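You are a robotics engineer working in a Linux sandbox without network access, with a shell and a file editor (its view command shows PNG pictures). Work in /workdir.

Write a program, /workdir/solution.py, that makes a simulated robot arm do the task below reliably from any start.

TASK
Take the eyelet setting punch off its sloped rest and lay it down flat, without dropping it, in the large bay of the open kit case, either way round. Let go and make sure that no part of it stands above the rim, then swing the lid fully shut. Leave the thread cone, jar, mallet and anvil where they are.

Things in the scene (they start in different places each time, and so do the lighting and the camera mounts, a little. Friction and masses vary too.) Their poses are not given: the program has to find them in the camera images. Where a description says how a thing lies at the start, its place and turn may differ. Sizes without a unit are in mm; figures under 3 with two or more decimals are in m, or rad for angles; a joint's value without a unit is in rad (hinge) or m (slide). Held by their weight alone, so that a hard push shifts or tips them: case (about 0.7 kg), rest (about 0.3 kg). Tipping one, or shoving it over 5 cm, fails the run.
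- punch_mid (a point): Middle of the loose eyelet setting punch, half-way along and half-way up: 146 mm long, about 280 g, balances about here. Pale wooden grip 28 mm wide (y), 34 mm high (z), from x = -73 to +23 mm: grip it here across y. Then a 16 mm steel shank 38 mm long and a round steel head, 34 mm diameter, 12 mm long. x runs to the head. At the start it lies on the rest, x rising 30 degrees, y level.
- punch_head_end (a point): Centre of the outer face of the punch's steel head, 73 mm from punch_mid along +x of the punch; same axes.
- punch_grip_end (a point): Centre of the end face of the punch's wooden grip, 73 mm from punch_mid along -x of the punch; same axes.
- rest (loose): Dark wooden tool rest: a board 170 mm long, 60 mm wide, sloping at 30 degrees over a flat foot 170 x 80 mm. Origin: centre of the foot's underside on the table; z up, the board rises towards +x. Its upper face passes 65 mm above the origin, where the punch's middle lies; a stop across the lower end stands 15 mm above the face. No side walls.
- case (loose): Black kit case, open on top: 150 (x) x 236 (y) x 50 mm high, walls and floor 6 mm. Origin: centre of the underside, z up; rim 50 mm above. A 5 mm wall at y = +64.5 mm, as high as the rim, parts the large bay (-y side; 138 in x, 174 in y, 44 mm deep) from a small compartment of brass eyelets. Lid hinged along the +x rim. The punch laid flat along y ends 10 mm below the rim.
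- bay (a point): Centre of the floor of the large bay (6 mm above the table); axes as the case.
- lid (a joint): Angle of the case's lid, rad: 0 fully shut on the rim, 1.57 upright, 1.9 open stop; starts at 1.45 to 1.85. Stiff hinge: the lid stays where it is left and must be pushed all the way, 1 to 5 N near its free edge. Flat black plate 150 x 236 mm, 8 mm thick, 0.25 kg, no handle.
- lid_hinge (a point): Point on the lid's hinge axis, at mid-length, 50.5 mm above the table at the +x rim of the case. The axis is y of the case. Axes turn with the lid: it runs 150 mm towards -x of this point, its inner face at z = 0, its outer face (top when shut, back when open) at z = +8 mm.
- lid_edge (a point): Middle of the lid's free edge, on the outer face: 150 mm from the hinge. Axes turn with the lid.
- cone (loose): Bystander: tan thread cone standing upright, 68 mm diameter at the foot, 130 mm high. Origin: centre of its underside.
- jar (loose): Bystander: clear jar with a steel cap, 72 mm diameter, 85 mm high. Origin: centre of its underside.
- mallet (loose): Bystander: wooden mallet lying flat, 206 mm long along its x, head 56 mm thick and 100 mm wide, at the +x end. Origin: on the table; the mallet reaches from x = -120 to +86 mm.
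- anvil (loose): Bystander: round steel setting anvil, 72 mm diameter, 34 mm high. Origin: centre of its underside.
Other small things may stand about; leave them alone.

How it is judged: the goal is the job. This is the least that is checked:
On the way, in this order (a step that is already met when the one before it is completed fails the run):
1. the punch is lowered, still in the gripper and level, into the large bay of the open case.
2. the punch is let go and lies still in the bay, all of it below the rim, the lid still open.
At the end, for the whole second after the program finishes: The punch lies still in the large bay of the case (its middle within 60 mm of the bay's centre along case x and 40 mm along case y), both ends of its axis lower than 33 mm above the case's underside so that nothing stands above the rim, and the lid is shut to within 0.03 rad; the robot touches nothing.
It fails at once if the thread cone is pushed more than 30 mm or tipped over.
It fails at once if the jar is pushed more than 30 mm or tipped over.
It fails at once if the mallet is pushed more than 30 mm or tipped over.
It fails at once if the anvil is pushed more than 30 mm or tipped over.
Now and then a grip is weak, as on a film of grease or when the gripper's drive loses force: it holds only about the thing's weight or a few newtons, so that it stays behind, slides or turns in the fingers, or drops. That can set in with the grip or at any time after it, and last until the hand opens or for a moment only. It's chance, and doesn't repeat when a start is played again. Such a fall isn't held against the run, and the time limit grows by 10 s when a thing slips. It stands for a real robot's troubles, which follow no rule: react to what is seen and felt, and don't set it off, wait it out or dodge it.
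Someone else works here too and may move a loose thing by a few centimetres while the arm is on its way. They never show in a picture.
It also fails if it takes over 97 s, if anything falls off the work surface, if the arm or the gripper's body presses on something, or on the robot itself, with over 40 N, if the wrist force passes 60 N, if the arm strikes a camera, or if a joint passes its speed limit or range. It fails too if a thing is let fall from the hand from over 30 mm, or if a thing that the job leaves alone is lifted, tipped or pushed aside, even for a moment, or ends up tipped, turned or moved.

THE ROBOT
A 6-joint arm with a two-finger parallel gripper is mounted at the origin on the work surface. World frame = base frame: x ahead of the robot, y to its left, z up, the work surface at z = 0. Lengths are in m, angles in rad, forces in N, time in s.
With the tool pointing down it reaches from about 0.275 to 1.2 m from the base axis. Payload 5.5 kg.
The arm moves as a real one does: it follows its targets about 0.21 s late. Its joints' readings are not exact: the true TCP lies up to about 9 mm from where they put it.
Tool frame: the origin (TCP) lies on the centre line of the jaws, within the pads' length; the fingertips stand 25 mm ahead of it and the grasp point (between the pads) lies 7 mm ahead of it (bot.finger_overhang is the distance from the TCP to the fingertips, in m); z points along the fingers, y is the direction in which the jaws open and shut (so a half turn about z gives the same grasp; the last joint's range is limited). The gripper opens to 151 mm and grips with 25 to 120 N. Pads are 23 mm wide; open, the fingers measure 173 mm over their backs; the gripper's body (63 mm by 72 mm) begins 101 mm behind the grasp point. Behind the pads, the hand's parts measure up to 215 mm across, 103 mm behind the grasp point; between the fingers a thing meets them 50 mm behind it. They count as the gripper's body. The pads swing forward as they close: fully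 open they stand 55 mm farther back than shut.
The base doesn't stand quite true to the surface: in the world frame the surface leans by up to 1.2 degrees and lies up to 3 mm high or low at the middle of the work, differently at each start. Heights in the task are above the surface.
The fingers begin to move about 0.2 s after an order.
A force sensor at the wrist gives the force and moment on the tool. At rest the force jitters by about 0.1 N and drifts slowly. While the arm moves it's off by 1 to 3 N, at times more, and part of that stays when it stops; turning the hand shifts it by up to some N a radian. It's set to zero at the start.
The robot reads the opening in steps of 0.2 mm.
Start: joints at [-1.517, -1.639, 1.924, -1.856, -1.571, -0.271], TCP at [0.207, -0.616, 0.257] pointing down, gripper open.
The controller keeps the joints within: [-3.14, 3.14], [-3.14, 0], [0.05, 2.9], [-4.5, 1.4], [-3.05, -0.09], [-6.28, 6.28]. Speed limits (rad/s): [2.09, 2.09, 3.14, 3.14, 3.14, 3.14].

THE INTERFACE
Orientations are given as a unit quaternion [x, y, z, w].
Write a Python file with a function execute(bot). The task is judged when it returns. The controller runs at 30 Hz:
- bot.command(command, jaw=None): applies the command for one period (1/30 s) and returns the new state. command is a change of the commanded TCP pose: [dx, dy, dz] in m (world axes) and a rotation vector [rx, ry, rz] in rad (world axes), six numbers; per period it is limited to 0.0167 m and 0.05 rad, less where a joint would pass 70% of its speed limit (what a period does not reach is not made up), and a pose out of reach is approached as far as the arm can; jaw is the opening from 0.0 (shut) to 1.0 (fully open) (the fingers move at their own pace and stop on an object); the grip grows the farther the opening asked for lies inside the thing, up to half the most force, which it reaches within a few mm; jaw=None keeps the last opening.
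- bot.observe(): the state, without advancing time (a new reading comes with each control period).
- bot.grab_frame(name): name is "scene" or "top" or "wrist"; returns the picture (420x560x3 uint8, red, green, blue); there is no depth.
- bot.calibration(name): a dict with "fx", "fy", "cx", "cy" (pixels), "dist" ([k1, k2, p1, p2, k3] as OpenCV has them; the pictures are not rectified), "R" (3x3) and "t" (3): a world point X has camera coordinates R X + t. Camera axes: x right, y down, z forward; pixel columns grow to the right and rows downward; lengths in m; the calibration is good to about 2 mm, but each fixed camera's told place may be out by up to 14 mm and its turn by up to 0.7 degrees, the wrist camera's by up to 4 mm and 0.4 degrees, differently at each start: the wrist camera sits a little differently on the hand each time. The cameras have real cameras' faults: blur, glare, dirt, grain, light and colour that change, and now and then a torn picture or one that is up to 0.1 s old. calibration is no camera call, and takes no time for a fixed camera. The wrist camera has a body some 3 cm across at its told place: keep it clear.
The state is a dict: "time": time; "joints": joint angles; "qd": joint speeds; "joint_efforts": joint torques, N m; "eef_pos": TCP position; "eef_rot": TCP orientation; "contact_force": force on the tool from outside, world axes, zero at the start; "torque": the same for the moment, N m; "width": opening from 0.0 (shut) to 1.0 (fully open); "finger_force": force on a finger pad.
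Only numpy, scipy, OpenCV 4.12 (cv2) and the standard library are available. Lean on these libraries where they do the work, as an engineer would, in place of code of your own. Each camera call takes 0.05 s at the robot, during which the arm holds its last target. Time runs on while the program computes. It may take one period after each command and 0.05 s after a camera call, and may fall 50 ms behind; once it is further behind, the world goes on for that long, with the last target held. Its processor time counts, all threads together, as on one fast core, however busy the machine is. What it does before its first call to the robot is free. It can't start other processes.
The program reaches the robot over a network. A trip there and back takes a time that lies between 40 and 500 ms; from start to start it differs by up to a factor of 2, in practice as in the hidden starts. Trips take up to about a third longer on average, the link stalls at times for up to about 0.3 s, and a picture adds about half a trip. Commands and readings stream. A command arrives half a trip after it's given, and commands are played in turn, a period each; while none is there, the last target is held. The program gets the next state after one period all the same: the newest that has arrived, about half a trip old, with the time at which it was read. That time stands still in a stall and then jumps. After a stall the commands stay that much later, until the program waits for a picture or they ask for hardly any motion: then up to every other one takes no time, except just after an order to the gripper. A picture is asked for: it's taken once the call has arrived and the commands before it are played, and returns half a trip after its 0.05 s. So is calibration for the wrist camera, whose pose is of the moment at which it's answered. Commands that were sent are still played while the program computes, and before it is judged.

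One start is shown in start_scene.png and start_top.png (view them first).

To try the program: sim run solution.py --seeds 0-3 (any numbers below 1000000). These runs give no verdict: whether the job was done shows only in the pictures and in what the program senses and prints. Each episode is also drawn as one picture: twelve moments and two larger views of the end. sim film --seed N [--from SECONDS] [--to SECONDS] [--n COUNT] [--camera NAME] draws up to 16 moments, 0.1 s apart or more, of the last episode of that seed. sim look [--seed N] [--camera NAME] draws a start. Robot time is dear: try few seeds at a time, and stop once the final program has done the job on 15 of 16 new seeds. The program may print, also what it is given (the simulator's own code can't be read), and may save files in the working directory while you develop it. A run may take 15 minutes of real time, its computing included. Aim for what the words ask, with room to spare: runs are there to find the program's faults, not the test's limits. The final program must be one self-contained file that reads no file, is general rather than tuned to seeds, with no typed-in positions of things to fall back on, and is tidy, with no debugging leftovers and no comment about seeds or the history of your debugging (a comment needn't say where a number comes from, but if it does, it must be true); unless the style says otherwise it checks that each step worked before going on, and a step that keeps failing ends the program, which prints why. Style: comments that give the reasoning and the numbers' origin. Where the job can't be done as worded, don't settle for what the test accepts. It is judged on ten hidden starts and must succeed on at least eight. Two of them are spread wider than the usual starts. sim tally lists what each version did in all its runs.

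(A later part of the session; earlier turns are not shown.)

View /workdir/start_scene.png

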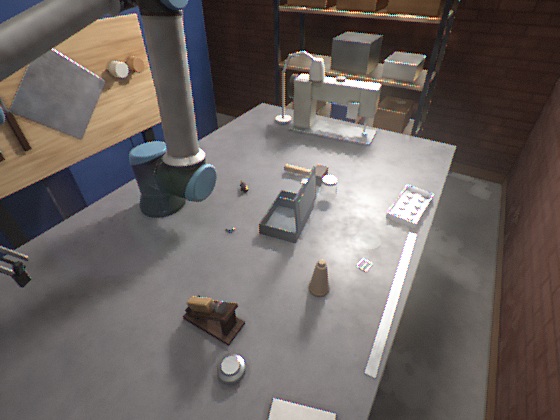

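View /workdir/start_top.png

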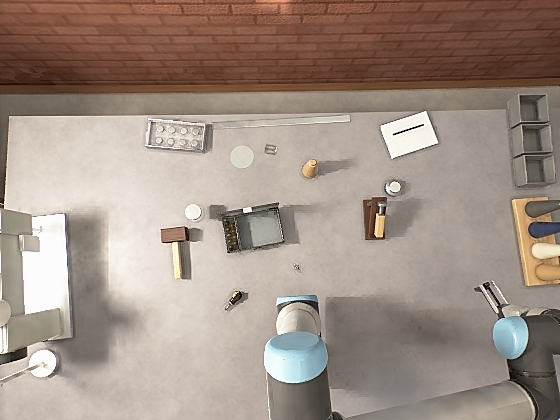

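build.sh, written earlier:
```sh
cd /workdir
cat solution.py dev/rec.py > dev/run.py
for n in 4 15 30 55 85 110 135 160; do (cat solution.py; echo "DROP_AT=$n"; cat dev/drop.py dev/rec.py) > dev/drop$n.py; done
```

```bash
cd /workdir && cat solution.py | sed -n 1,480p
```

```bash
cd /workdir && cat solution.py | sed -n 480,1100p
```

```bash
cd /workdir && ls dev dev/data dev/top | head -150; cat dev/ttop.py dev/build.sh dev/show.py
```

```text
"""Lay the eyelet punch in the kit case and shut the lid.

The top camera gives rough places. Whatever the hand is about to touch is measured again with the
wrist camera, by fitting a model's edges to the picture: that cancels most of the arm's own error
and notices a thing that has been moved. Contacts are found by force. A punch that slips is looked
for and picked up again from where it lies.

Lengths are in m unless marked as mm. Sizes of things come from the task description unless a
comment says otherwise. A thing's pose q is (x, y, z, yaw, pitch, roll), the case's with the lid's
angle as a seventh number.
"""
import copy
import itertools
from collections import deque, namedtuple

import cv2
import numpy as np
from scipy.spatial.transform import Rotation

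cv2.setNumThreads(1)  # all threads' time is charged, so more of them gain nothing
MM = 1e-3


# ---------------------------------------------------------------- geometry

def shift(x=0.0, y=0.0, z=0.0):
    T = np.eye(4)
    T[:3, 3] = x, y, z
    return T


def frame(pos=(0, 0, 0), yaw=0.0, pitch=0.0, roll=0.0):
    """4x4 pose. A positive pitch lowers the x axis."""
    T = shift(*pos)
    T[:3, :3] = Rotation.from_euler("ZYX", [yaw, pitch, roll]).as_matrix()
    return T


def pose(q):
    return frame(q[:3], *q[3:6])


def apply(T, points):
    return np.asarray(points) @ T[:3, :3].T + T[:3, 3]


def unit(v):
    return v / (np.linalg.norm(v, axis=-1, keepdims=True) + 1e-12)


def grid(*axes):
    return np.array(list(itertools.product(*axes)), float)


def span(half, step):
    """Values a step apart from about -half to +half, zero among them."""
    n = round(half / step)
    return step * np.arange(-n, n + 1)


def square(half, step):
    """Level offsets that cover a square."""
    return grid(span(half, step), span(half, step), [0])


# ------------------------------------------------------------------ models

DARK, WOOD, STEEL, PALE = range(4)


class Blocks:
    """A rigid part made of boxes (x0, x1, y0, y1, z0, z1), with a point every `step` along its edges; mm."""

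    def __init__(self, look, step, *boxes):
        self.look = look
        boxes = np.array(boxes, float) * MM
        self.lo, self.hi = boxes[:, ::2], boxes[:, 1::2]
        points, tangents = [], []
        for lo, hi in zip(self.lo, self.hi):
            for a, b, c in ((0, 1, 2), (1, 2, 0), (2, 0, 1)):
                n = int((hi[a] - lo[a]) / (step * MM))
                p = np.zeros((4 * n, 3))
                p[:, [a, b, c]] = grid(np.linspace(lo[a], hi[a], 2 * n + 1)[1::2],
                                       (lo[b], hi[b]), (lo[c], hi[c])).reshape(-1, 3)
                # A real edge has material in one or three of the four quarters round it;
                # two or four is only a seam between boxes.
                quarters = grid((-1, 1), (-1, 1)) @ np.eye(3)[[b, c]] * 0.1 * MM
                real = sum((self.distance(p + d) <= 0).astype(int) for d in quarters) % 2 == 1
                points.append(p[real])
                tangents.append(np.tile(np.eye(3)[a], (real.sum(), 1)))
        self.points, self.tangents = np.vstack(points), np.vstack(tangents)

    def distance(self, p):
        gap = np.maximum(np.maximum(self.lo - p[:, None], p[:, None] - self.hi), 0)
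        return np.linalg.norm(gap, axis=2).min(axis=1)

    def edges(self, eye):
        return self.points, self.tangents

    def entry(self, eye, rays):
        """The t at which each ray (eye + t * ray) first meets the part; inf for a miss."""
        inverse = 1 / (rays.T[:, None, :] + 1e-12)
        a, b = (self.lo - eye).T[:, :, None] * inverse, (self.hi - eye).T[:, :, None] * inverse
        near, far = np.minimum(a, b).max(axis=0), np.maximum(a, b).min(axis=0)
        return np.where(near < far, near, np.inf).min(axis=0)


class Rod:
    """A steel cylinder along x, with the same two methods as Blocks for seeing it; mm."""
    look = STEEL

    def __init__(self, x0, x1, radius, step, rims):
        self.x0, self.x1, self.radius = x0 * MM, x1 * MM, radius * MM
        self.along = np.arange(x0 + step / 2, x1, step)[:, None] * MM * np.eye(3)[0]
        turn = np.arange(0, 2 * np.pi, step / radius) if rims else np.zeros(0)
        ring = np.c_[0 * turn, np.cos(turn), np.sin(turn)]
        self.points = np.vstack([ring * self.radius + [x, 0, 0] for x in (self.x0, self.x1)])
        self.tangents = np.tile(np.cross([1, 0, 0], ring), (2, 1))

    def edges(self, eye):
        side = self.radius * unit(np.array([0, -eye[2], eye[1]]))
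        return (np.vstack([self.along + side, self.along - side, self.points]),
                np.vstack([np.tile([1.0, 0, 0], (2 * len(self.along), 1)), self.tangents]))

    def entry(self, eye, rays):
        # Taken 2% thin, so that it does not hide its own outline.
        a, b = (rays[:, 1:] ** 2).sum(axis=1), rays[:, 1:] @ eye[1:]
        root = np.sqrt(np.maximum(b * b - a * (eye[1:] @ eye[1:] - (0.98 * self.radius) ** 2), 0))
        ends = (np.array([[self.x0], [self.x1]]) - eye[0]) / (rays[:, 0] + 1e-12)
        near = np.maximum((-b - root) / a, ends.min(axis=0))
        far = np.minimum((-b + root) / a, ends.max(axis=0))
        return np.where(near < far, near, np.inf)


SLOPE = np.radians(30)
BOARD_IN_REST = frame((0, 0, 0.065), pitch=-SLOPE)
PUNCH_IN_REST = BOARD_IN_REST @ shift(z=0.017)
GRIP_CENTRE = np.array([-0.025, 0, 0])  # the wood runs from x = -73 to +23 mm
PUNCH_ENDS = np.array([(-0.073, 0, 0), (0.073, 0, 0)])
HINGE = np.array([0.075, 0, 0.0505])
BAY_Y = -0.025  # the bay runs from y = -112 to +62 mm
BAY_HALF = np.array([0.069, 0.087])
LAID_HEIGHT = 0.023  # the 6 mm floor and half the punch's 34 mm


def lid_pose(case):
    return pose(case) @ frame(HINGE, pitch=case[6])


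def punch_parts(step):
    return [Blocks(WOOD, step, (-73, 23, -14, 14, -17, 17)),
            Rod(23, 61, 8, step, rims=False), Rod(61, 73, 17, step, rims=True)]


TRAY = Blocks(DARK, 12, (-75, 75, -118, 118, 0, 6),
              (-75, -69, -118, 118, 6, 50), (69, 75, -118, 118, 6, 50),
              (-69, 69, -118, -112, 6, 50), (-69, 69, 112, 118, 6, 50), (-69, 69, 62, 67, 6, 50))
LID = Blocks(DARK, 12, (-150, 0, -118, 118, 0, 8))
# The lid's label and catch, and the thickness of the rest's boards, are judged from pictures.
LABEL = Blocks(PALE, 24, (-125, -25, -93, 93, 8, 8.3))
CATCH = Blocks(STEEL, 12, (-153, -149, -18, 18, -14, 10))
BOARD = Blocks(DARK, 10, (-85, 85, -30, 30, -8, 0))
FOOT = Blocks(DARK, 10, (-85, 85, -40, 40, 0, 8))

Model = namedtuple("Model", "parts place")  # place(q) gives each part's pose
CASE = Model([TRAY, LID, LABEL], lambda q: [pose(q), *[lid_pose(q)] * 2])
PUNCH = Model(punch_parts(4), lambda q: [pose(q)] * 3)
LOADED_REST = Model([FOOT, BOARD] + punch_parts(6), lambda q: [
    pose(q) @ T for T in (np.eye(4), BOARD_IN_REST, *[PUNCH_IN_REST] * 3)])


def punch_on(rest):
    return np.r_[(pose(rest) @ PUNCH_IN_REST)[:3, 3], rest[3], -SLOPE, 0]


def rest_under(punch):
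    return np.r_[(pose(punch) @ np.linalg.inv(PUNCH_IN_REST))[:3, 3], punch[3], 0, 0]


def lies_in_bay(case, punch):
    """Both ends inside the bay's walls and low. On a wall, an end's axis is at least 58 mm up."""
    ends = apply(np.linalg.inv(pose(case)) @ pose(punch), PUNCH_ENDS)
    inside = np.abs(ends[:, :2] - [0, BAY_Y]) < BAY_HALF + 0.005  # 5 mm for errors of sight
    return inside.all() and ends[:, 2].max() < 0.038


# ------------------------------------------------------------- edge fitting

# A fit's score is its mean edge response. Right fits in the wrist picture score 0.3 to 0.6.
GOOD_FIT = 0.22


class View:
    """An undistorted picture with its camera's pose. `hidden` lists convex hulls that block the view."""

    def __init__(self, picture, calibration, camera, hidden=()):
        c = calibration
        self.K = np.array([[c["fx"], 0, c["cx"]], [0, c["fy"], c["cy"]], [0, 0, 1]])
        self.camera, self.eye = camera, camera[:3, 3]
        self.P = self.K @ np.linalg.inv(camera)[:3]
        self.picture = cv2.undistort(picture, self.K, np.array(c["dist"], float))
        self.free = np.zeros(picture.shape[:2], np.uint8)
        self.free[5:-5, 5:-5] = 1
        for corners in hidden:
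            cv2.fillConvexPoly(self.free, cv2.convexHull(self.project(corners).astype(np.int32)), 0)
        # Grey things fill most of every picture: the median gives white balance and exposure.
        grey = np.median(self.picture[::4, ::4][self.free[::4, ::4] > 0], axis=0)
        red, green, blue = cv2.split(self.picture.astype(np.float32) / np.float32(grey + 1))
        # The constants added here keep the grain in dark places from being blown up.
        self.light = np.log((red + green + blue) / 3 + 0.15)
        self.brown = (red - green) / (red + green + 0.2)
        self.yellow = 1.5 * (np.minimum(red, green) - blue)
        self.fields = {}

    def relative_to(self, T):
        """The same picture, with the frame T taking the place of the world."""
        view = copy.copy(self)
        view.camera = np.linalg.inv(T) @ self.camera
        view.eye, view.P = view.camera[:3, 3], self.P @ T
        return view

    def project(self, points):
        p = points @ self.P[:, :3].T + self.P[:, 3]
        return p[..., :2] / np.maximum(p[..., 2:], 0.01)

    def at_height(self, pixel, z):
        ray = self.camera[:3, :3] @ np.linalg.solve(self.K, [*pixel, 1])
        return self.eye + ray * (z - self.eye[2]) / ray[2]

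    def sample(self, channel, points):
        last = np.array(channel.shape[::-1]) - 1
        u, v = np.clip(np.round(self.project(points)), 0, last).astype(int).T
        return channel[v, u]

    def gradients(self, blur):
        """Gradients of brightness, with those of yellowness stacked below.

        They are squashed to a length under 1 against the picture's own grain, so that a faint
        but clean edge counts nearly as much as a glaring one.
        """
        if blur not in self.fields:
            fields = []
            for channel in (self.light, self.yellow):
                smooth = cv2.GaussianBlur(channel, (0, 0), blur)
                gx, gy = (cv2.Sobel(smooth, cv2.CV_32F, *d, scale=blur / 8) for d in ((1, 0), (0, 1)))
                size = cv2.magnitude(gx, gy)
                gain = self.free / (size + 0.02 + 2 * np.median(size[::5, ::5]))
                fields.append(cv2.merge([gx * gain, gy * gain]))
            self.fields[blur] = np.vstack(fields)
        return self.fields[blur]


class Outline:
    """The edge points of a model at pose q that a view can see, and what should show there.

    With `whole`, points outside the picture or behind the hand are kept: a search may slide them into view.
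    """

    def __init__(self, model, q, view, whole=False):
        self.view = view
        poses = model.place(q)
        inverses = [np.linalg.inv(T) for T in poses]
        edges = [part.edges(apply(I, view.eye)) for part, I in zip(model.parts, inverses)]
        owner = np.concatenate([np.full(len(p), i) for i, (p, _) in enumerate(edges)])
        points = np.vstack([apply(T, p) for T, (p, _) in zip(poses, edges)])
        tangents = np.vstack([t @ T[:3, :3].T for T, (_, t) in zip(poses, edges)])

        # Cast a ray at each point, and one 1 mm to either side to learn what meets at the edge.
        rays = points - view.eye
        across = np.cross(rays, tangents)
        side = unit(across) * MM
        all_rays = np.vstack([rays, rays + side, rays - side])
        entry = np.array([part.entry(apply(I, view.eye), all_rays @ I[:3, :3].T)
                          for part, I in zip(model.parts, inverses)])
        depth = entry.min(axis=0).reshape(3, -1)
        looks = np.array([part.look for part in model.parts])
        met = np.where(np.isfinite(depth), looks[entry.argmin(axis=0)].reshape(3, -1), -1)
        reach = np.linalg.norm(rays, axis=1)
        end_on = np.linalg.norm(across, axis=1) < 0.4 * reach
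        seen = (depth[0] > 1 - MM / reach) & ~end_on & (whole | (view.sample(view.free, points) > 0))

        pixels = view.project(points)
        along = unit(view.project(points + tangents * MM) - pixels)
        normals = np.c_[-along[:, 1], along[:, 0]]
        normals *= np.sign(((view.project(points + side) - pixels) * normals).sum(axis=1))[:, None]

        # A dark thing is darker than the bench, wood or label beside it. Other edges may go either
        # way, and weigh half. The wood's outline counts a second time, as a step in yellowness.
        pale = (met < 0) | (met == WOOD) | (met == PALE)
        light = (pale[1] & (met[2] == DARK)).astype(int) - (pale[2] & (met[1] == DARK))
        yellow = (met[1] == WOOD).astype(int) - (met[2] == WOOD)
        by_light, by_yellow = np.flatnonzero(seen), np.flatnonzero(seen & (yellow != 0))
        use = np.r_[by_light, by_yellow]
        self.sign = np.r_[light[by_light], yellow[by_yellow]]
        self.row = np.repeat([0, view.free.shape[0]], [len(by_light), len(by_yellow)])
        self.weight = np.where(self.sign != 0, 1.0, 0.5)
        self.points, self.pixels, self.normals = points[use], pixels[use], normals[use]
        self.owner, self.local = owner[use], np.vstack([p for p, _ in edges])[use]

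    def pixels_at(self, poses):
        T = np.array(poses)[self.owner]
        return self.view.project(np.einsum("nij,nj->ni", T[:, :3, :3], self.local) + T[:, :3, 3])

    def response(self, pixels, blur):
        """How well the picture shows each point's edge at pixels[point, trial]: -0.2 to 1."""
        if not len(pixels):
            return np.zeros(pixels.shape[:2])
        v = np.clip(pixels[..., 1], 0, self.view.free.shape[0] - 1) + self.row[:, None]
        g = cv2.remap(self.view.gradients(blur), pixels[..., 0].astype(np.float32), v.astype(np.float32),
                      cv2.INTER_LINEAR)
        nx, ny = self.normals.T.astype(np.float32)[:, :, None]
        across, along = g[..., 0] * nx + g[..., 1] * ny, g[..., 1] * nx - g[..., 0] * ny
        sign = self.sign[:, None].astype(np.float32)
        # Taking off the gradient along the edge leaves grain and clutter with a mean near zero.
        return np.maximum(np.where(sign != 0, across * sign, np.abs(across)) - 0.7 * np.abs(along), -0.2)


def ranked(fits):
    return sorted(fits, key=lambda fit: -fit[0])


def search(model, views, guesses, offsets, blur, whole=False):
    """Slide each guess over the offsets; returns (score, q) for each guess, the best first."""
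    fits = []
    for q in guesses:
        # Starting with 20 blank points keeps a model that is hardly in view from scoring well.
        total, weight = np.zeros(len(offsets)), 20
        for view in views:
            o = Outline(model, q, view, whole)
            motion = np.stack([view.project(o.points + d * MM) - o.pixels for d in np.eye(3)], 1) / MM
            total += o.weight @ o.response(o.pixels[:, None] + offsets @ motion, blur)
            weight += o.weight.sum()
        best = np.array(q, float)
        best[:3] += offsets[total.argmax()]
        fits.append((total.max() / weight, best))
    return ranked(fits)


def refine(model, views, q, prior, spread, reaches=(6, 4, 3, 2, 2)):
    """Pull the model's edges on to the pictures' by Gauss-Newton steps; returns (score, q).

    Each step matches edges up to its reach, in pixels. `spread` is how far each number of q is
    expected to lie from the prior; 0 holds it fixed.
    """
    q, spread = np.array(q, float), np.array(spread, float)
    loose = np.flatnonzero(spread)
    for reach in reaches:
        steps = span(reach + 1, 0.5)
        nudged = [model.place(q + 1e-4 * np.eye(len(q))[i]) for i in loose]
        H = np.diag(spread[loose] ** -2)
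        b = H @ (prior - q)[loose]
        for view in views:
            o = Outline(model, q, view)
            r = o.response(o.pixels[:, None] + steps[:, None] * o.normals[:, None], 1.0)
            peak = (r[:, 1:-1] >= r[:, :-2]) & (r[:, 1:-1] >= r[:, 2:])
            merit = np.maximum(r[:, 1:-1], 0) * peak * np.exp(-(steps[1:-1] / reach) ** 2)
            # Neighbouring points share their errors, so each counts as a fifth of a measurement.
            w = 0.2 * o.weight * merit.max(axis=1) ** 2
            J = np.stack([((o.pixels_at(p) - o.pixels) * o.normals).sum(axis=1) for p in nudged], 1) / 1e-4
            H += J.T @ (w[:, None] * J)
            b += J.T @ (w * steps[1:-1][merit.argmax(axis=1)])
        q[loose] += np.linalg.solve(H, b)
    return search(model, views, [q], np.zeros((1, 3)), 1.0)[0]


def angles(yaw=(0,), pitch=(0,), roll=(0,), *lid):
    """Changes of q that leave its place alone."""
    return grid([0], [0], [0], yaw, pitch, roll, *lid)


# ----------------------------------------------------------- finding things
# In wrist views the search ranges of 60 to 70 mm and 0.2 to 0.3 rad cover the top camera's error
# together with a thing having been moved by a few centimetres.

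def spots(view, channel, size, z, count):
    """Places at height z, in front of the arm, where a channel stands out over a patch of that size."""
    n = int(size * view.K[0, 0] / (view.eye[2] - z)) | 1
    strength = cv2.blur(channel, (n, n)) - cv2.blur(channel, (3 * n, 3 * n))
    v, u = np.nonzero((strength == cv2.dilate(strength, np.ones((n, n)))) & (strength > 0.02))
    kept = []
    for i in np.argsort(-strength[v, u]):
        p = view.at_height((u[i], v[i]), z)
        if (p[0] > 0.1 and 0.25 < np.hypot(p[0], p[1]) < 0.95
                and all(np.linalg.norm(p - k) > 1.5 * size for k in kept)):
            kept.append(p)
            if len(kept) == count:
                break
    return kept


def woodenness(view, punch):
    """0 to 1: is the grip yellow, and does the yellow end where the grip does?

    The mallet's handle has the same colour and about the same width, but is half as long again.
    """
    grip, shank, beyond = (
        np.median(view.sample(view.yellow, apply(pose(punch), grid(np.linspace(*x, 5), span(0.004, 0.004), [0]))))
        for x in ((-0.058, 0), (0.042, 0.058), (-0.104, -0.088)))
    return np.clip((grip - max(shank, beyond, 0)) / max(grip, 0.1), 0, 1)


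def brownness(view, punch):
    """0 to 1: is there dark wood, not mere shadow, on both sides of the punch?"""
    board = apply(pose(punch), grid(span(0.06, 0.01), (-0.024, 0.024), [-0.017]))
    return np.clip(np.median(view.sample(view.brown, board)) / 0.08, 0, 1)


def turned_round(punch):
    """The pose that leaves the grip where it is and has the head at its other end."""
    return np.r_[apply(pose(punch), 2 * GRIP_CENTRE), punch[3] + np.pi, -punch[4], punch[5]]


def steel_shown(views, punch):
    """Summed response of the shank's and head's edges: 11 to 22 in a wrist view that shows them."""
    total = 0
    for view in views:
        o = Outline(PUNCH, punch, view)
        # Each may lie up to 2 pixels off. Chance then gives about 0.15, which is taken off.
        r = o.response(o.pixels[:, None] + span(2, 1)[:, None] * o.normals[:, None], 1.0)
        total += (r.max(axis=1) - 0.15)[o.owner > 0].sum()
    return total


def right_way_round(views, punch):
    """The grip fits equally well either way, so the steel decides."""
    return max((punch, turned_round(punch)), key=lambda q: steel_shown(views, q))


def survey_case(view):
    """Candidates for the case in the top picture, the best first."""
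    starts = []
    for x, y, _ in spots(view, -view.light, 0.14, 0.05, 4):
        # 1.65 is the middle of the lid's starting range.
        guesses = [x, y, 0, 0, 0, 0, 1.65] + angles(span(1.5, 0.15), [0], [0], [0])
        starts += search(CASE, [view], guesses, square(0.072, 0.008), 1.5)[:2]
    fits = []
    for _, q in ranked(starts)[:3]:
        guesses = q + angles(span(0.06, 0.06), [0], [0], span(0.2, 0.1))
        q = search(CASE, [view], guesses, square(0.06, 0.004), 1.0)[0][1]
        fits.append(refine(CASE, [view], q, q, (0.02, 0.02, 0, 0.1, 0, 0, 0.1), (2, 2)))
    return [q for _, q in ranked(fits)]


def fit_case(view, prior, lids, height_spread, lid_spread):
    """(score, q) of the case in a wrist view, near the prior.

    The thin walls make many parallel edges, and so false fits. That is why several starts, from
    a wide search and from one close to the prior, are each searched again finely.
    """
    guesses = np.r_[prior[:6], 0] + angles(span(0.18, 0.06), [0], [0], lids)
    near = guesses[np.abs(guesses[:, 3] - prior[3]) < 0.1]
    starts = (search(CASE, [view], guesses, square(0.07, 0.005), 2.5, whole=True)[:3]
              + search(CASE, [view], near, square(0.012, 0.003), 1.2)[:2])
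    nudges = angles(span(0.03, 0.03), [0], [0], span(min(lid_spread, 0.04), 0.04))
    offsets = grid(span(0.01, 0.002), span(0.01, 0.002), span(min(height_spread, 0.005), 0.005))
    spread = (0.05, 0.05, height_spread, 0.2, 0, 0, lid_spread)
    starts = [search(CASE, [view], q + nudges, offsets, 1.2)[0][1] for _, q in starts]
    return ranked(refine(CASE, [view], q, prior, spread, (3, 2, 2)) for q in starts)[0]


def survey_rest(view):
    """Candidates for the rest, with the punch on it, in the top picture, the best first."""
    fits = []
    for x, y, _ in spots(view, view.yellow, 0.04, 0.08, 6):
        # The middle of the wood lies 30 mm down the slope from the rest's origin.
        guesses = [(x + 0.03 * np.cos(a), y + 0.03 * np.sin(a), 0, a, 0, 0) for a in span(3.0, 0.2)]
        q = search(LOADED_REST, [view], guesses, square(0.03, 0.005), 1.0)[0][1]
        score, q = refine(LOADED_REST, [view], q, q, (0.02, 0.02, 0, 0.2, 0, 0), (2, 2))
        fits.append((score + 0.15 * (woodenness(view, punch_on(q)) + brownness(view, punch_on(q))), q))
    return [q for _, q in ranked(fits)]


def track_punch(punch, views, height_spread, pitch_spread=0.01):
    """Fit the newest view near the last pose; returns (score, punch, the views that still hold).

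    Earlier views add depth, unless the punch has moved since.
    """
    starts = search(PUNCH, views[-1:], punch + angles(span(0.3, 0.1)), square(0.06, 0.004), 2.5)
    spread = [0.05, 0.05, height_spread, 0.2, pitch_spread, 0.01]
    score, q = ranked(refine(PUNCH, views[-1:], q, punch, spread) for _, q in starts[:3])[0]
```

```text
    score, q = ranked(refine(PUNCH, views[-1:], q, punch, spread) for _, q in starts[:3])[0]
    if len(views) > 1 and np.linalg.norm(q[:2] - punch[:2]) < 0.008 and abs(q[3] - punch[3]) < 0.08:
        spread[2] = 0.012
        return score, refine(PUNCH, views, q, q, spread)[1], views
    return score, q, views[-1:]


def survey_decoys(view, case, rest):
    """Places (x, y) that are yellow in the first top picture but not the punch: the cone, the mallet's handle."""
    places = square(0.95, 0.01) + [0, 0, 0.04]
    yellow = cv2.blur(view.yellow, (3, 3)) - cv2.blur(view.yellow, (31, 31))
    apart = [np.linalg.norm(places[:, :2] - q[:2], axis=1) > radius for q, radius in ((case, 0.14), (rest, 0.1))]
    return places[(view.sample(yellow * view.free, places) > 0.12) & apart[0] & apart[1], :2]


def survey_punch(view, decoys, count, blur):
    """The most punch-like of `count` yellow spots in one picture, or None. Its height is only rough."""
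    fits = []
    for p in spots(view, view.yellow * view.free, 0.04, 0.04, count):
        # 35 mm covers the top camera's error and the parallax of the cone.
        if (np.linalg.norm(decoys - p[:2], axis=1) < 0.035).any():
            continue
        # It is tried on the bench and at the height of the rest or the rim.
        guesses = [(*view.at_height(view.project(p), z) - apply(frame(yaw=a), GRIP_CENTRE), a, 0, 0)
                   for a in np.arange(-np.pi, np.pi, np.pi / 15) for z in (0.02, 0.07)]
        for _, q in search(PUNCH, [view], guesses, square(0.03, 0.005), blur)[:3]:
            score, q = refine(PUNCH, [view], q, q, (0.05, 0.05, 0.03, 0.2, 0.3, 0), (2.5 * blur, 1.5 * blur, 2))
            q = right_way_round([view], q)
            fits.append((score * woodenness(view, q), q))
    return ranked(fits)[0][1] if fits and ranked(fits)[0][0] > GOOD_FIT else None


def triangulate_punch(views, punch):
    """Fit height, slope and roll too, sliding along the first view's line of sight."""
    ray = views[0].eye - punch[:3]
    offsets = grid(span(0.05, 0.005), span(0.009, 0.003), span(0.009, 0.003)) @ [ray / ray[2], (1, 0, 0), (0, 1, 0)]
    # 50 mm up is midway between lying on the bench and lying on the rest.
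    middle = views[0].at_height(views[0].project(punch[:3]), 0.05)
    guesses = np.r_[middle, punch[3], 0, 0] + angles(span(0.1, 0.1), span(0.75, 0.25), (0, np.pi / 2))
    starts = search(PUNCH, views, guesses, offsets, 2.5)
    score, q = ranked(refine(PUNCH, views, q, q, (0.05, 0.05, 0.05, 0.2, 0.3, 0.2)) for _, q in starts[:4])[0]
    q = right_way_round(views, q)
    # The slope is good to only about 0.1 rad, so a punch that is low and nearly level is taken to lie
    # on a face. On its 28 mm side the 34 mm head lifts that end by 3 mm in 140.
    if q[2] < 0.042 and abs(q[4]) < 0.18:
        on_side = abs(np.sin(q[5])) > 0.7
        q[4:] = -0.022 * on_side, np.pi / 2 * on_side
        score, q = refine(PUNCH, views, q, q, (0.05, 0.05, 0.05, 0.2, 0, 0))
    return score, q


# ------------------------------------------------------------------ the arm

PERIOD = 1 / 30
FULL_OPENING = 0.151
# At full grip the 28 mm wood reads 26 mm, so its 34 mm side reads 32 and the 16 mm shank about 14.
ON_WOOD = (0.022, 0.038)
ON_WIDE_SIDE = 0.029
EMPTY = 0.008


def down(pos, heading):
    """Tool pointing down, with its x axis (the camera's side) towards the heading."""
    return frame(pos, heading, roll=np.pi)


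# Turns a thing's frame (z up, x to the punch's head) into the tool's, with the camera over the
# wood, which shows far better than the steel. It is its own inverse.
FLIP = down((0, 0, 0), np.pi)


def to_knot(T):
    """A tool pose as numbers that can be interpolated: place, heading, and tilt as a rotation vector."""
    x, y, _, _ = Rotation.from_matrix(T[:3, :3]).as_quat()
    # The last joint stands at base angle minus heading. Headings from -5 to +1.28 keep it in range.
    heading = (2 * np.arctan2(y, x) + 5.0) % (2 * np.pi) - 5.0
    tilt = Rotation.from_matrix(T[:3, :3] @ down((0, 0, 0), heading)[:3, :3].T).as_rotvec()
    return np.r_[T[:3, 3], heading, tilt]


def from_knot(knot):
    T = down(knot[:3], knot[3])
    T[:3, :3] = Rotation.from_rotvec(knot[4:]).as_matrix() @ T[:3, :3]
    return T


def between(A, B, count):
    return [from_knot(k) for k in np.linspace(to_knot(A), to_knot(B), count)]


def at_level(T, z):
    return shift(z=z - T[2, 3]) @ T


def hand_hulls(opening):
    """Hulls round the fingers, links and palm in the tool frame, sized to cover them in the wrist picture."""
    half = opening / 2
    finger = np.vstack([grid((-0.014, 0.014), (half, half + 0.015), (0.027, -0.012)),
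                        grid((-0.014, 0.014), (half + 0.002, half + 0.02), (-0.04,))])
    links = np.vstack([grid((-0.02, 0.02), (half + 0.003, half + 0.042), (-0.032, -0.05)),
                       grid((-0.02, 0.02), (0.007, 0.045), (-0.11,))])
    palm = grid((-0.02, 0.02), (-0.045, 0.045), (-0.108, -0.14))
    return [finger, finger * [1, -1, 1], links, links * [1, -1, 1], palm]


class Arm:
    """Keeps the commanded pose, which the robot takes only as changes, and moves it smoothly."""

    def __init__(self, bot):
        self.bot = bot
        self.state = bot.observe()
        self.target = self.pose()
        self.jaw = None
        self.forces = deque([self.state["contact_force"]], maxlen=8)
        self.last_held = self.state["eef_pos"]
        self.calibration = {name: bot.calibration(name) for name in ("top", "wrist")}
        # The wrist camera's told pose follows the tool's rigidly, so asking once is enough.
        self.mount = np.linalg.inv(self.target) @ self.told_pose("wrist")

    def told_pose(self, camera):
        T = shift(*self.calibration[camera]["t"])
        T[:3, :3] = self.calibration[camera]["R"]
        return np.linalg.inv(T)

    def pose(self):
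        T = shift(*self.state["eef_pos"])
        T[:3, :3] = Rotation.from_quat(self.state["eef_rot"]).as_matrix()
        return T

    def opening(self):
        return self.state["width"] * FULL_OPENING

    def pushed(self, limit):
        """A test for the wrist force having changed by more than the limit since now."""
        before = np.mean(self.forces, axis=0)
        return lambda: np.linalg.norm(np.mean(list(self.forces)[-2:], axis=0) - before) > limit

    def step(self, T=None):
        T = self.target if T is None else T
        turn = Rotation.from_matrix(T[:3, :3] @ self.target[:3, :3].T).as_rotvec()
        self.state = self.bot.command(np.r_[T[:3, 3] - self.target[:3, 3], turn], self.jaw)
        self.target = T
        self.forces.append(self.state["contact_force"])
        if self.opening() > ON_WOOD[0]:
            self.last_held = self.state["eef_pos"]

    def settle(self, blocked=None):
        """Wait until the arm has caught up with its target. Returns False if it was blocked()."""
        for _ in range(60):
            self.step()
            if blocked and blocked():
                self.halt()
                return False
            if (np.linalg.norm(self.state["eef_pos"] - self.target[:3, 3]) < MM
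                    and np.abs(self.state["qd"]).max() < 0.012):
                return True
        # After 2 s it has stopped elsewhere, so the controller has cut some commands short.
        self.target = self.pose()
        return True

    def halt(self):
        """Take the target, which runs ahead of the arm, back to where the arm was last read."""
        here = self.pose()
        gap = np.linalg.norm(here[:3, 3] - self.target[:3, 3])
        turn = Rotation.from_matrix(here[:3, :3] @ self.target[:3, :3].T).magnitude()
        for T in between(self.target, here, 2 + int(max(gap / 0.01, turn / 0.03)))[1:]:
            self.step(T)
        self.settle()

    def move(self, *poses, speed=0.35, blocked=None, abandon=None, settle=False):
        """Go through the poses. Returns False if blocked() or abandon() ended the move early."""
        knots = np.array([to_knot(T) for T in (self.target, *poses)])
        d = np.diff(knots, axis=0)
        # 0.35 m/s and 1.2 rad/s keep the joints under the 70% of their limits where commands are cut.
        turning = (np.abs(d[:, 3]) + 0.7 * np.linalg.norm(d[:, 4:], axis=1)) / 1.2
        turning = np.maximum(turning, np.linalg.norm(d[:, 4:], axis=1) / 0.9)
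        times = np.r_[0, np.cumsum(np.maximum(np.linalg.norm(d[:, :3], axis=1) / speed, turning) + 1e-6)]
        # A moving average over up to 0.4 s ramps the speed and rounds the corners.
        window = int(np.clip(speed / 0.02, 1, 12))
        clock = np.arange(2 - window, times[-1] / PERIOD + window) * PERIOD
        path = [np.convolve(np.interp(clock, times, k), np.ones(window) / window, "valid") for k in knots.T]
        for knot in np.transpose(path):
            self.step(from_knot(knot))
            if blocked and blocked():
                self.halt()
                return False
            if abandon and abandon():
                return False
        return self.settle(blocked) if settle else True

    def feel(self, goal, touching):
        """Creep straight towards the goal until touching(); returns whether that happened.

        Hard contact builds about 16 N per mm (measured), and news of it can be half a second
        late. So the target may lead the last reading by only 1.6 mm, which bounds the force near
        26 N whatever the delay. Beyond that lead it crawls at 0.6 mm/s, so as never to stick.
        """
        start = self.target
        way = goal[:3, 3] - start[:3, 3]
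        length, direction, gone = np.linalg.norm(way), unit(way), 0.0
        while not touching():
            if gone >= length:
                return not self.settle(touching)
            read = (self.state["eef_pos"] - start[:3, 3]) @ direction
            gone += np.clip(read + 1.6 * MM - gone, 0.02 * MM, 0.4 * MM)
            self.step(shift(*direction * gone) @ start)
        self.halt()
        return True

    def set_opening(self, opening, wait=False):
        """Order an opening, and perhaps wait until the fingers have moved and stopped again."""
        self.jaw = opening / FULL_OPENING
        start, recent = self.opening(), deque(maxlen=5)
        for _ in range(50 if wait else 0):
            read_at = self.state["time"]
            self.step()
            if self.state["time"] > read_at:  # in a stall the same reading comes again
                recent.append(self.opening())
            if len(recent) == 5 and np.ptp(recent) < 0.5 * MM and abs(self.opening() - start) > 3 * MM:
                return

    def look(self, camera="wrist"):
        self.settle()
        picture = self.bot.grab_frame(camera)
        if camera != "wrist":
            return View(picture, self.calibration[camera], self.told_pose(camera))
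        self.state = self.bot.observe()
        T = self.pose()
        hand = [apply(T, hull) for hull in hand_hulls(self.opening())]
        return View(picture, self.calibration[camera], T @ self.mount, hand)


# ---------------------------------------------------------------- planning

SAFE_HEIGHT = 0.26  # the fingertips pass 30 mm over the upright lid, the tallest thing
CARRY_HEIGHT = 0.17  # the punch passes over the 130 mm cone
GRIP_DEPTH = 0.016  # TCP above the axis: the tips reach 9 mm below it, 8 mm short of the support
STAND_OFF = 0.055  # the tips wait 29 mm above the wood for a last look
OPENING = 0.05  # 11 mm on each side of the wood
# The punch is laid 20 mm off the bay's centre, away from the lid. The opened fingers then clear the
# front wall by 17 mm, and their links a lid that leans in by as much or more.
LAY_X = -0.02


def hand_points(opening):
    """Points round the fingers, links, body and camera in the tool frame; the links judged from pictures.

    The gap between the fingers counts as solid, or they might shut on a wall together with the punch.
    """
    h = opening / 2 / MM
    return Blocks(STEEL, 5, (-12, 12, -h - 11, h + 11, -12, 25), (-12, 12, -h - 22, h + 22, -32, -12),
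                  (-20, 20, -h - 38, h + 38, -94, -32), (-36, 36, -45, 45, -200, -94),
                  (72, 108, -27, 9, -216, -180)).points


def clearance(points, poses, obstacles):
    """Least distance from points on the tool, at any of its poses, to (part, pose) obstacles."""
    world = np.vstack([apply(T, points) for T in poses])
    return min(part.distance(apply(np.linalg.inv(T), world)).min() for part, T in obstacles)


def lid_obstacles(case):
    return [(LID, lid_pose(case)), (CATCH, lid_pose(case))]


def within_reach(T):
    """Keeps the wrist, 374 mm behind the TCP (fitted to joint readings), outside the inner limit of 275 mm."""
    wrist = T[:3, 3] - 0.374 * T[:3, 2]
    return np.hypot(*wrist[:2]) > 0.29


def plan_grasp(punch, case, rest):
    """(tool pose, opening) of the grasp with room that is nearest to square-on at the balance point.

    The jaws stay level whichever side the punch lies on. Leaning along it keeps the wrist away from
    the base when the rest is near. Returns None if the hand fits nowhere.
    """
    axis = frame(punch[:3], punch[3], punch[4])
    width = 0.028 * abs(np.cos(punch[5])) + 0.034 * abs(np.sin(punch[5]))
    obstacles = lid_obstacles(case) + [(TRAY, pose(case)), (FOOT, pose(rest)), (BOARD, pose(rest) @ BOARD_IN_REST)]
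    hands = [(opening, hand_points(opening)) for opening in width + np.array([0.022, 0.016, 0.01])]
    depth = GRIP_DEPTH + (width - 0.028) / 3  # on its side the axis is 2 mm nearer the support
    for along, lean in grid((0, -0.015, 0.008, -0.03), (0, 0.15, -0.15, 0.3, -0.3, 0.5, -0.5)):
        # Leaning lowers one corner of the pads, so the hand stays a little higher.
        T = axis @ frame((along, 0, 0), pitch=lean) @ shift(z=depth + 0.008 * abs(lean)) @ FLIP
        approach = [T @ shift(z=-STAND_OFF * k) for k in (0, 0.5, 1, 2)]
        if T[2, 2] < -0.8 and within_reach(approach[2]):
            for opening, points in hands:
                if all(clearance(points, [A], obstacles) > 0.003 for A in approach):
                    return T, opening
    return None


def second_viewpoint(punch, first_eye, case, mount):
    """A tool pose, already turned for the grasp, whose camera sees past the lid from well beside the first."""
    def merit(T):
        eye = (T @ mount)[:3, 3]
        in_lid = np.linalg.inv(lid_pose(case))
        sides = apply(in_lid @ frame(punch[:3], punch[3]), grid((-0.07, 0, 0.07), (-0.03, 0.03), [0]))
        hidden = (LID.entry(apply(in_lid, eye), sides - apply(in_lid, eye)) < 1).mean()
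        baseline = abs(apply(frame(yaw=-punch[3]), eye - first_eye)[1])
        return min(baseline, 0.09) - hidden  # 90 mm is enough; then the most upright view wins
    level = frame((*punch[:2], 0), punch[3])
    return max((level @ down((0.03, y, 0.28), np.pi) for y in (0.03, -0.03, 0.08, -0.08, 0.13, -0.13)), key=merit)


def over_bay(case, held, x, height, y=BAY_Y):
    """Tool pose that puts the held punch level along case y, its middle at (x, y, height).
< truncated lines 309-329 >
...er)]:
        passed = [T for A, B in zip(route, route[1:]) for T in between(A, B, 12)]
        if clearance(load, passed, lid_obstacles(case)) > 0.025:
            return route + [hover]
    return [at_level(T, SAFE_HEIGHT + 0.02) for T in (up, arrival)] + [hover]


def astride_lid(case, angle):
    """Pose of the hand, in line with the lid, whose pads take 34 mm of its free edge beside the catch."""
    in_lid = np.array([[0, 0, 1, -0.141], [-1, 0, 0, -0.045], [0, -1, 0, 0.004], [0, 0, 0, 1]])
    return lid_pose(np.r_[case[:6], angle]) @ in_lid


def behind_lid(case, angle, radius):
    """Pose of the shut, upright hand whose leading corner is on the lid's back, `radius` from the hinge."""
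    corner = apply(frame(HINGE, pitch=angle), (-radius, 0, 0.008))
    # The TCP is half a pad's width behind that corner and 25 mm above it.
    return pose(case) @ down(corner + [0.0115, 0, 0.025], np.pi)


# ----------------------------------------------------------------- the job

class Failure(Exception):
    """A step keeps failing: the program ends."""


class Mishap(Exception):
    """The punch has to be looked for again, near `where`."""

    def __init__(self, what, where):
        super().__init__(what)
        self.where = np.array(where[:3])


class Job:
    def __init__(self, bot):
        self.arm = Arm(bot)
        self.home = self.arm.target
        self.case = self.rest = self.decoys = None
        self.lowered = False  # whether the punch, when last held, had been taken below the rim

    def say(self, text):
        print(f"{self.arm.state['time']:5.1f} s  {text}")

    def travel(self, goal):
        """Go to a pose above everything on the bench, rising and sinking straight."""
        arm = self.arm
        via = [at_level(T, SAFE_HEIGHT) for T in (arm.target, goal) if T[2, 3] < SAFE_HEIGHT - 0.02]
        if not arm.move(*via, goal, blocked=arm.pushed(20)):
            raise Failure("the hand met something on its way")

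    def look_from(self, T):
        """A wrist picture from an upright pose, moved outwards if it is too near the base."""
        T = T.copy()
        T[:2, 3] *= max(1, 0.31 / np.hypot(*T[:2, 3]))
        self.travel(T)
        return self.arm.look()

    # -- looking

    def track_case(self, view, lids=None, height_spread=0.002):
        """Update the case from a view. The lid is held unless angles to try are given."""
        lids, lid_spread = (self.case[6:], 0.015) if lids is None else (lids, 1.0)
        score, q = fit_case(view, self.case, lids, height_spread, lid_spread)
        if score > GOOD_FIT:
            self.case = q
        return score > GOOD_FIT

    def above_case(self, height):
        """From 0.35 up, the whole case fits in the picture above the fingers."""
        return pose(self.case) @ down((0.052, 0, height), np.pi)

    def overlook_case(self, lids=None, height_spread=0.002):
        """Look at the whole case, twice if need be; returns the view, or None."""
        for height in (0.35, 0.39):
            view = self.look_from(self.above_case(height))
            if self.track_case(view, lids, height_spread):
                return view
        return None

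    def find_case(self, candidates):
        for self.case in candidates:
            if self.overlook_case(np.linspace(1.45, 1.85, 5), 0.01):
                return
        raise Failure("the case was not found")

    def find_punch_on_rest(self, candidates):
        """Two views 100 mm apart across the axis give the punch's height to about 3 mm."""
        for rest in candidates[:3]:
            side = np.sign(apply(np.linalg.inv(pose(rest)), self.arm.target[:3, 3])[1])
            punch, views = punch_on(rest), []
            for spot in ((0.03, 0.08 * side, 0.28), (0.035, -0.02 * side, 0.25)):
                views.append(self.look_from(pose(rest) @ down(spot, np.pi)))
                score, fitted, views = track_punch(punch, views, 0.012)
                if score > GOOD_FIT:
                    punch = fitted
            if score > GOOD_FIT and min(woodenness(views[-1], punch), brownness(views[-1], punch)) > 0.3:
                return punch, views
        raise Failure("the punch was not found on its rest")

    def find_loose_punch(self, near):
        """Find the punch in any pose: round where it was lost, or else with the top camera."""
        arm = self.arm
        arm.move(shift(z=0.06) @ arm.target, speed=0.2)
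        arm.set_opening(OPENING)
        # The case may have been moved or knocked, and a grasp beside its walls needs them exactly.
        view = self.overlook_case() if np.linalg.norm(near[:2] - self.case[:2]) < 0.2 else None
        for attempt in range(5):
            centred = view is None
            view = view or self.look_from(down((near[0] + 0.02, near[1], 0.41), np.pi))
            punch = survey_punch(view, self.decoys, 4, 2.5)
            if punch is not None:
                near = apply(pose(punch), GRIP_CENTRE)
                # The head can only be told from the butt if both places for it are in view.
                heads = np.array([apply(pose(q), PUNCH_ENDS[1]) for q in (punch, turned_round(punch))])
                if view.sample(view.free, heads).all() or attempt > 1:
                    views = [view, self.look_from(second_viewpoint(punch, view.eye, self.case, arm.mount))]
                    score, punch = triangulate_punch(views, punch)
                    # The brass eyelets can score up to 0.25 as a punch, so more is asked here.
                    if score > 0.3 and woodenness(views[1], punch) > 0.4 and steel_shown(views, punch) > 10:
                        return punch, views
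            elif centred:
                self.travel(self.home)
                punch = survey_punch(arm.look("top"), self.decoys, 6, 1.0)
                near = near if punch is None else punch[:3]
            view = None
        raise Failure("the punch was lost and not found again")

    # -- picking up

    def pick(self, punch, views, on_rest):
        """Grip the punch; returns its pose q in the hand (tool frame @ FLIP), or None for lack of room."""
        arm = self.arm
        # Look from the stand-off, and aim again for as long as that shows the punch somewhere else.
        for attempt in range(5):
            if on_rest:
                self.rest = rest_under(punch)
            plan = plan_grasp(punch, self.case, self.rest)
            if plan is None:
                return None
            grasp, opening = plan
            arm.set_opening(opening)
            ready = grasp @ shift(z=-STAND_OFF)
            if attempt == 0:
                self.travel(ready)
            else:
                aimed = np.linalg.norm(ready[:3, 3] - arm.target[:3, 3]) < 0.01
                arm.move(ready, speed=0.12)
                if aimed:
                    break
            score, seen, views = track_punch(punch, views + [arm.look()], 0.003)
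            if score < GOOD_FIT:
                raise Mishap("the punch is not where it was", punch)
            punch = seen
        else:
            raise Mishap("the punch's place would not settle", punch)

        if not arm.move(grasp @ shift(z=-0.005), speed=0.05, blocked=arm.pushed(7), settle=True):
            arm.move(ready, speed=0.1)
            raise Mishap("a finger landed on something", punch)
        # The last 5 mm are felt for. If the tips touch, back off: the pads swing forward as they shut.
        if arm.feel(grasp, arm.pushed(4)):
            arm.move(arm.target @ shift(z=-0.003), speed=0.02, settle=True)
        arm.set_opening(0, wait=True)
        if not ON_WOOD[0] < arm.opening() < ON_WOOD[1]:
            arm.set_opening(opening, wait=True)
            arm.move(ready, speed=0.1)
            raise Mishap("the fingers did not shut on the wood", punch)
        self.lowered = False
        self.say(f"punch gripped, opening {arm.opening() / MM:.0f} mm")
        # The jaws centre and align it, which leaves its place along x and z and its pitch.
        T = np.linalg.inv(arm.target @ FLIP) @ pose(punch)
        return np.array([T[0, 3], 0, T[2, 3], 0, -np.arcsin(T[2, 0]), np.pi / 2 * (arm.opening() > ON_WIDE_SIDE)])

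    # -- laying down

    def check_hold(self):
        if self.arm.opening() < EMPTY:
            raise Mishap("the punch slipped out of the fingers", self.arm.last_held)

    def carry(self, *poses, speed, limit=15, settle=False):
        """Move with the punch in hand. Returns False if a force over the limit stopped the move."""
        arm = self.arm
        arrived = arm.move(*poses, speed=speed, blocked=arm.pushed(limit),
                           abandon=lambda: arm.opening() < EMPTY, settle=settle)
        self.check_hold()
        return arrived

    def track_in_hand(self, view, held):
        """The punch's pose in the hand, in case it has slid or turned there."""
        views = [view.relative_to(self.arm.pose() @ FLIP)]
        score, stayed = refine(PUNCH, views, held, held, (0.02, 0.003, 0.002, 0.02, 0.05, 0), (8, 6, 4, 3, 2))
        # It is between the fingers until it has sunk by 28 mm.
        guesses = grid([0], stayed[1:2], -GRIP_DEPTH - np.linspace(0, 0.028, 4), [0], span(1.0, 0.2), held[5:])
        starts = search(PUNCH, views, guesses, grid(span(0.05, 0.0025), span(0.003, 0.003), [0]), 2.5)
        fits = [refine(PUNCH, views, q, q, (0.02, 0.003, 0.01, 0.02, 0.3, 0)) for _, q in starts[:6]]
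        # Seen from above pitch shows poorly, so of fits that are about as good the least turned one wins,
        # and the grasp's own pitch and depth are kept unless the picture is clearly against them.
        other, moved = ranked((s - 0.08 * abs(q[4] - held[4]), q) for s, q in fits)[0]
        if other > max(1.12 * score, GOOD_FIT):
            return moved
        if score < GOOD_FIT:
            return held
        if abs(stayed[4] - held[4]) < 0.09:
            stayed[[2, 4]] = held[[2, 4]]
        return stayed

    def aim_at_bay(self, held):
        """Measure case and punch in one picture until the punch hangs over its place; returns `held`."""
        arm = self.arm
        for attempt in range(5):
            view, expected = arm.look(), over_bay(self.case, held, LAY_X, 0.09)
            self.check_hold()
            if not self.track_case(view):
                self.carry(shift(z=0.03) @ arm.target, speed=0.15)
                continue
            held = self.track_in_hand(view, held)
            # At 90 mm the punch's underside is 23 mm above the rim.
            aim = over_bay(self.case, held, LAY_X, 0.09)
            # A fit that agrees with the last one is confirmed; otherwise it is checked from the new place.
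            # The camera's mounting error alone makes views from two headings differ by up to 8 mm.
            change = np.linalg.inv(expected) @ aim
            agrees = np.linalg.norm(change[:2, 3]) < 0.01 and Rotation.from_matrix(change[:3, :3]).magnitude() < 0.06
            if self.carry(aim, speed=0.12) and agrees:
                return held
        raise Failure("the punch could not be lined up with the bay")

    def enter_bay(self, held):
        """Take the punch from over the case to between the bay's walls; returns its pose in the hand."""
        for attempt in range(3):
            held = self.aim_at_bay(held)
            # 28 mm over the floor: as far as the punch could have sunk in the fingers meanwhile.
            if self.carry(over_bay(self.case, held, LAY_X, LAID_HEIGHT + 0.028), speed=0.05, limit=7, settle=True):
                view = self.arm.look()
                self.check_hold()
                return self.track_in_hand(view, held)
            self.say("the punch met something above the floor")
            self.carry(over_bay(self.case, held, LAY_X, 0.1), speed=0.1, limit=40)
        raise Failure("the punch would not go down into the bay")

    def lay(self, gripped, from_rest):
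        """Carry the punch to the bay, set it on the floor and let go; returns where it should lie."""
        arm = self.arm
        # Backing out 30 mm along the fingers clears the rest's 15 mm stop. That also ends the pressure
        # which the shutting pads put on the support, so a change of force means nothing until it is done.
        arm.move(arm.target @ shift(z=-0.03), speed=0.08, settle=True)
        self.check_hold()
        if not self.carry(*plan_carry(arm.target, gripped, self.case), speed=0.25):
            raise Failure("the punch met something on its way to the case")
        held = self.enter_bay(gripped)

        # The floor is felt up to 8 mm from where it is seen, so the last 10 mm are crept. After a slip,
        # or a grasp from anywhere but the rest, the punch's pose in the hand is less sure.
        slipped = abs(held[2] - gripped[2]) > 0.004 or abs(held[4] - gripped[4]) > 0.09
        margin = 0.024 if slipped else 0.01 if from_rest else 0.014
        seat = over_bay(self.case, held, LAY_X, LAID_HEIGHT)
        touched = not self.carry(shift(z=margin) @ seat, speed=0.04, limit=7, settle=True)
        self.lowered = True
        # The floor takes the punch's 2.7 N first; 4 N is clear of the sensor's error at a crawl.
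        pushed = arm.pushed(4)
        touched = touched or arm.feel(shift(z=-0.02) @ seat, lambda: pushed() or arm.opening() < EMPTY)
        self.check_hold()
        if not touched:
            raise Failure("the bay's floor was not felt")
        self.say(f"floor felt {(arm.target[2, 3] - seat[2, 3]) / MM:+.0f} mm from where it was seen")
        laid = apply(arm.target @ FLIP, held[:3])
        arm.set_opening(max(arm.opening(), 0.026) + 0.014, wait=True)
        # Leave straight up, then away from the catch on the lid's edge.
        arm.move(shift(z=0.05) @ arm.target, over_bay(self.case, held, 2 * LAY_X, SAFE_HEIGHT), speed=0.2)
        return np.r_[laid, self.case[3] + np.pi / 2, 0, held[5]]

    def check_laid(self, punch):
        view = self.overlook_case()
        if view is None:
            raise Failure("the case was not seen after letting go")
        score, seen, _ = track_punch(punch, [view], 0.01, 0.1)
        if score < GOOD_FIT or not lies_in_bay(self.case, right_way_round([view], seen)):
            raise Mishap("the punch was not seen flat in the bay", punch)
        return seen

    def stow_punch(self, punch, views):
        """Get the punch from its rest into the bay, whatever slips on the way; returns where it lies."""
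        for attempt in range(4):
            try:
                on_rest = attempt == 0
                held = self.pick(punch, views, on_rest)
                if held is not None:
                    return self.check_laid(self.lay(held, on_rest))
                if not lies_in_bay(self.case, punch):
                    raise Failure("there is no room for the fingers round the punch")
                self.say("NOT AS ASKED: the punch fell flat into the bay, too near a wall to be laid again")
                return punch
            except Mishap as mishap:
```

```text
dev:
arm.py
build.sh
data
drop.py
drop110.py
drop125.py
drop135.py
drop15.py
drop160.py
drop170.py
drop30.py
drop4.py
drop55.py
drop85.py
ends.py
fits.py
head.py
job.py
kin.py
pl.py
probe.py
rec.py
run.py
run1.py
show.py
stress.py
t1.py
tc.py
td.py
th.py
tl.py
tl2.py
top
trest.py
ttop.py
turn.py
turned.py
tw.py
util.py
vis.py

dev/data:
probe.pkl
r126786.pkl
r143492.pkl
r186330.pkl
r223677.pkl
r238458.pkl
r286932.pkl
r287121.pkl
r288016.pkl
r294104.pkl
r307019.pkl
r324671.pkl
r38545.pkl
r420974.pkl
r438574.pkl
r535068.pkl
r540147.pkl
r574378.pkl
r587311.pkl
r646081.pkl
r716704.pkl
r810956.pkl
r846843.pkl
r847175.pkl
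r928144.pkl
r96369.pkl
r965321.pkl

dev/top:
0.png
1.png
10.png
11.png
12.png
13.png
14.png
15.png
16.png
17.png
18.png
19.png
2.png
20.png
21.png
22.png
23.png
24.png
25.png
26.png
27.png
28.png
29.png
3.png
30.png
31.png
32.png
33.png
34.png
35.png
4.png
5.png
6.png
7.png
8.png
9.png
import sys,pickle;sys.path.insert(0,'.');sys.path.insert(0,'dev')
import solution as V,numpy as np,cv2
from util import *
fr,log=pickle.load(open('dev/data/probe.pkl','rb'));c=fr[0][2]
ims=[]
for i in range(36):
    v=V.View(cv2.imread(f'dev/top/{i}.png')[...,::-1].copy(),c,camT(c))
    ims.append(draw(V,v,[(V.CASE,V.survey_case(v)[0]),(V.LOADED_REST,V.survey_rest(v)[0])],1)[160:300,150:430])
cv2.imwrite('m2.png',tile(ims,6))
cd /workdir
cat solution.py dev/rec.py > dev/run.py
for n in 4 15 30 55 85 110 135 160; do (cat solution.py; echo "DROP_AT=$n"; cat dev/drop.py dev/rec.py) > dev/drop$n.py; done
(cat solution.py; echo "TURN=0.45"; cat dev/turn.py dev/rec.py) > dev/turned.py
import sys,pickle;sys.path.insert(0,'.');sys.path.insert(0,'dev')
import numpy as np,cv2,solution as V
from util import *
ims=[]
for spec in sys.argv[1:]:
    f,t0,t1=(spec.split(':')+['0','200'])[:3]
    r=pickle.load(open(f'dev/data/r{f}.pkl','rb'))
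    for i,(t,a) in enumerate(r['views']):
        if not float(t0)<=t<=float(t1): continue
        v=V.View(*a);fits=[]
        for m in('CASE','PUNCH'):
            c=[x for x in r['fits'] if x[0]==m and x[1][-1]==i and abs(x[2][1][0])>.1]
            if c: fits.append((getattr(V,m),max(c,key=lambda x:x[2][0]+len(x[1]))[2][1]))
        im=draw(V,v,fits,1);cv2.putText(im,'%s %.1f'%(f,t),(5,410),0,.6,(0,0,255),2);ims.append(im)
cv2.imwrite('m1.png',tile(ims,3))
```

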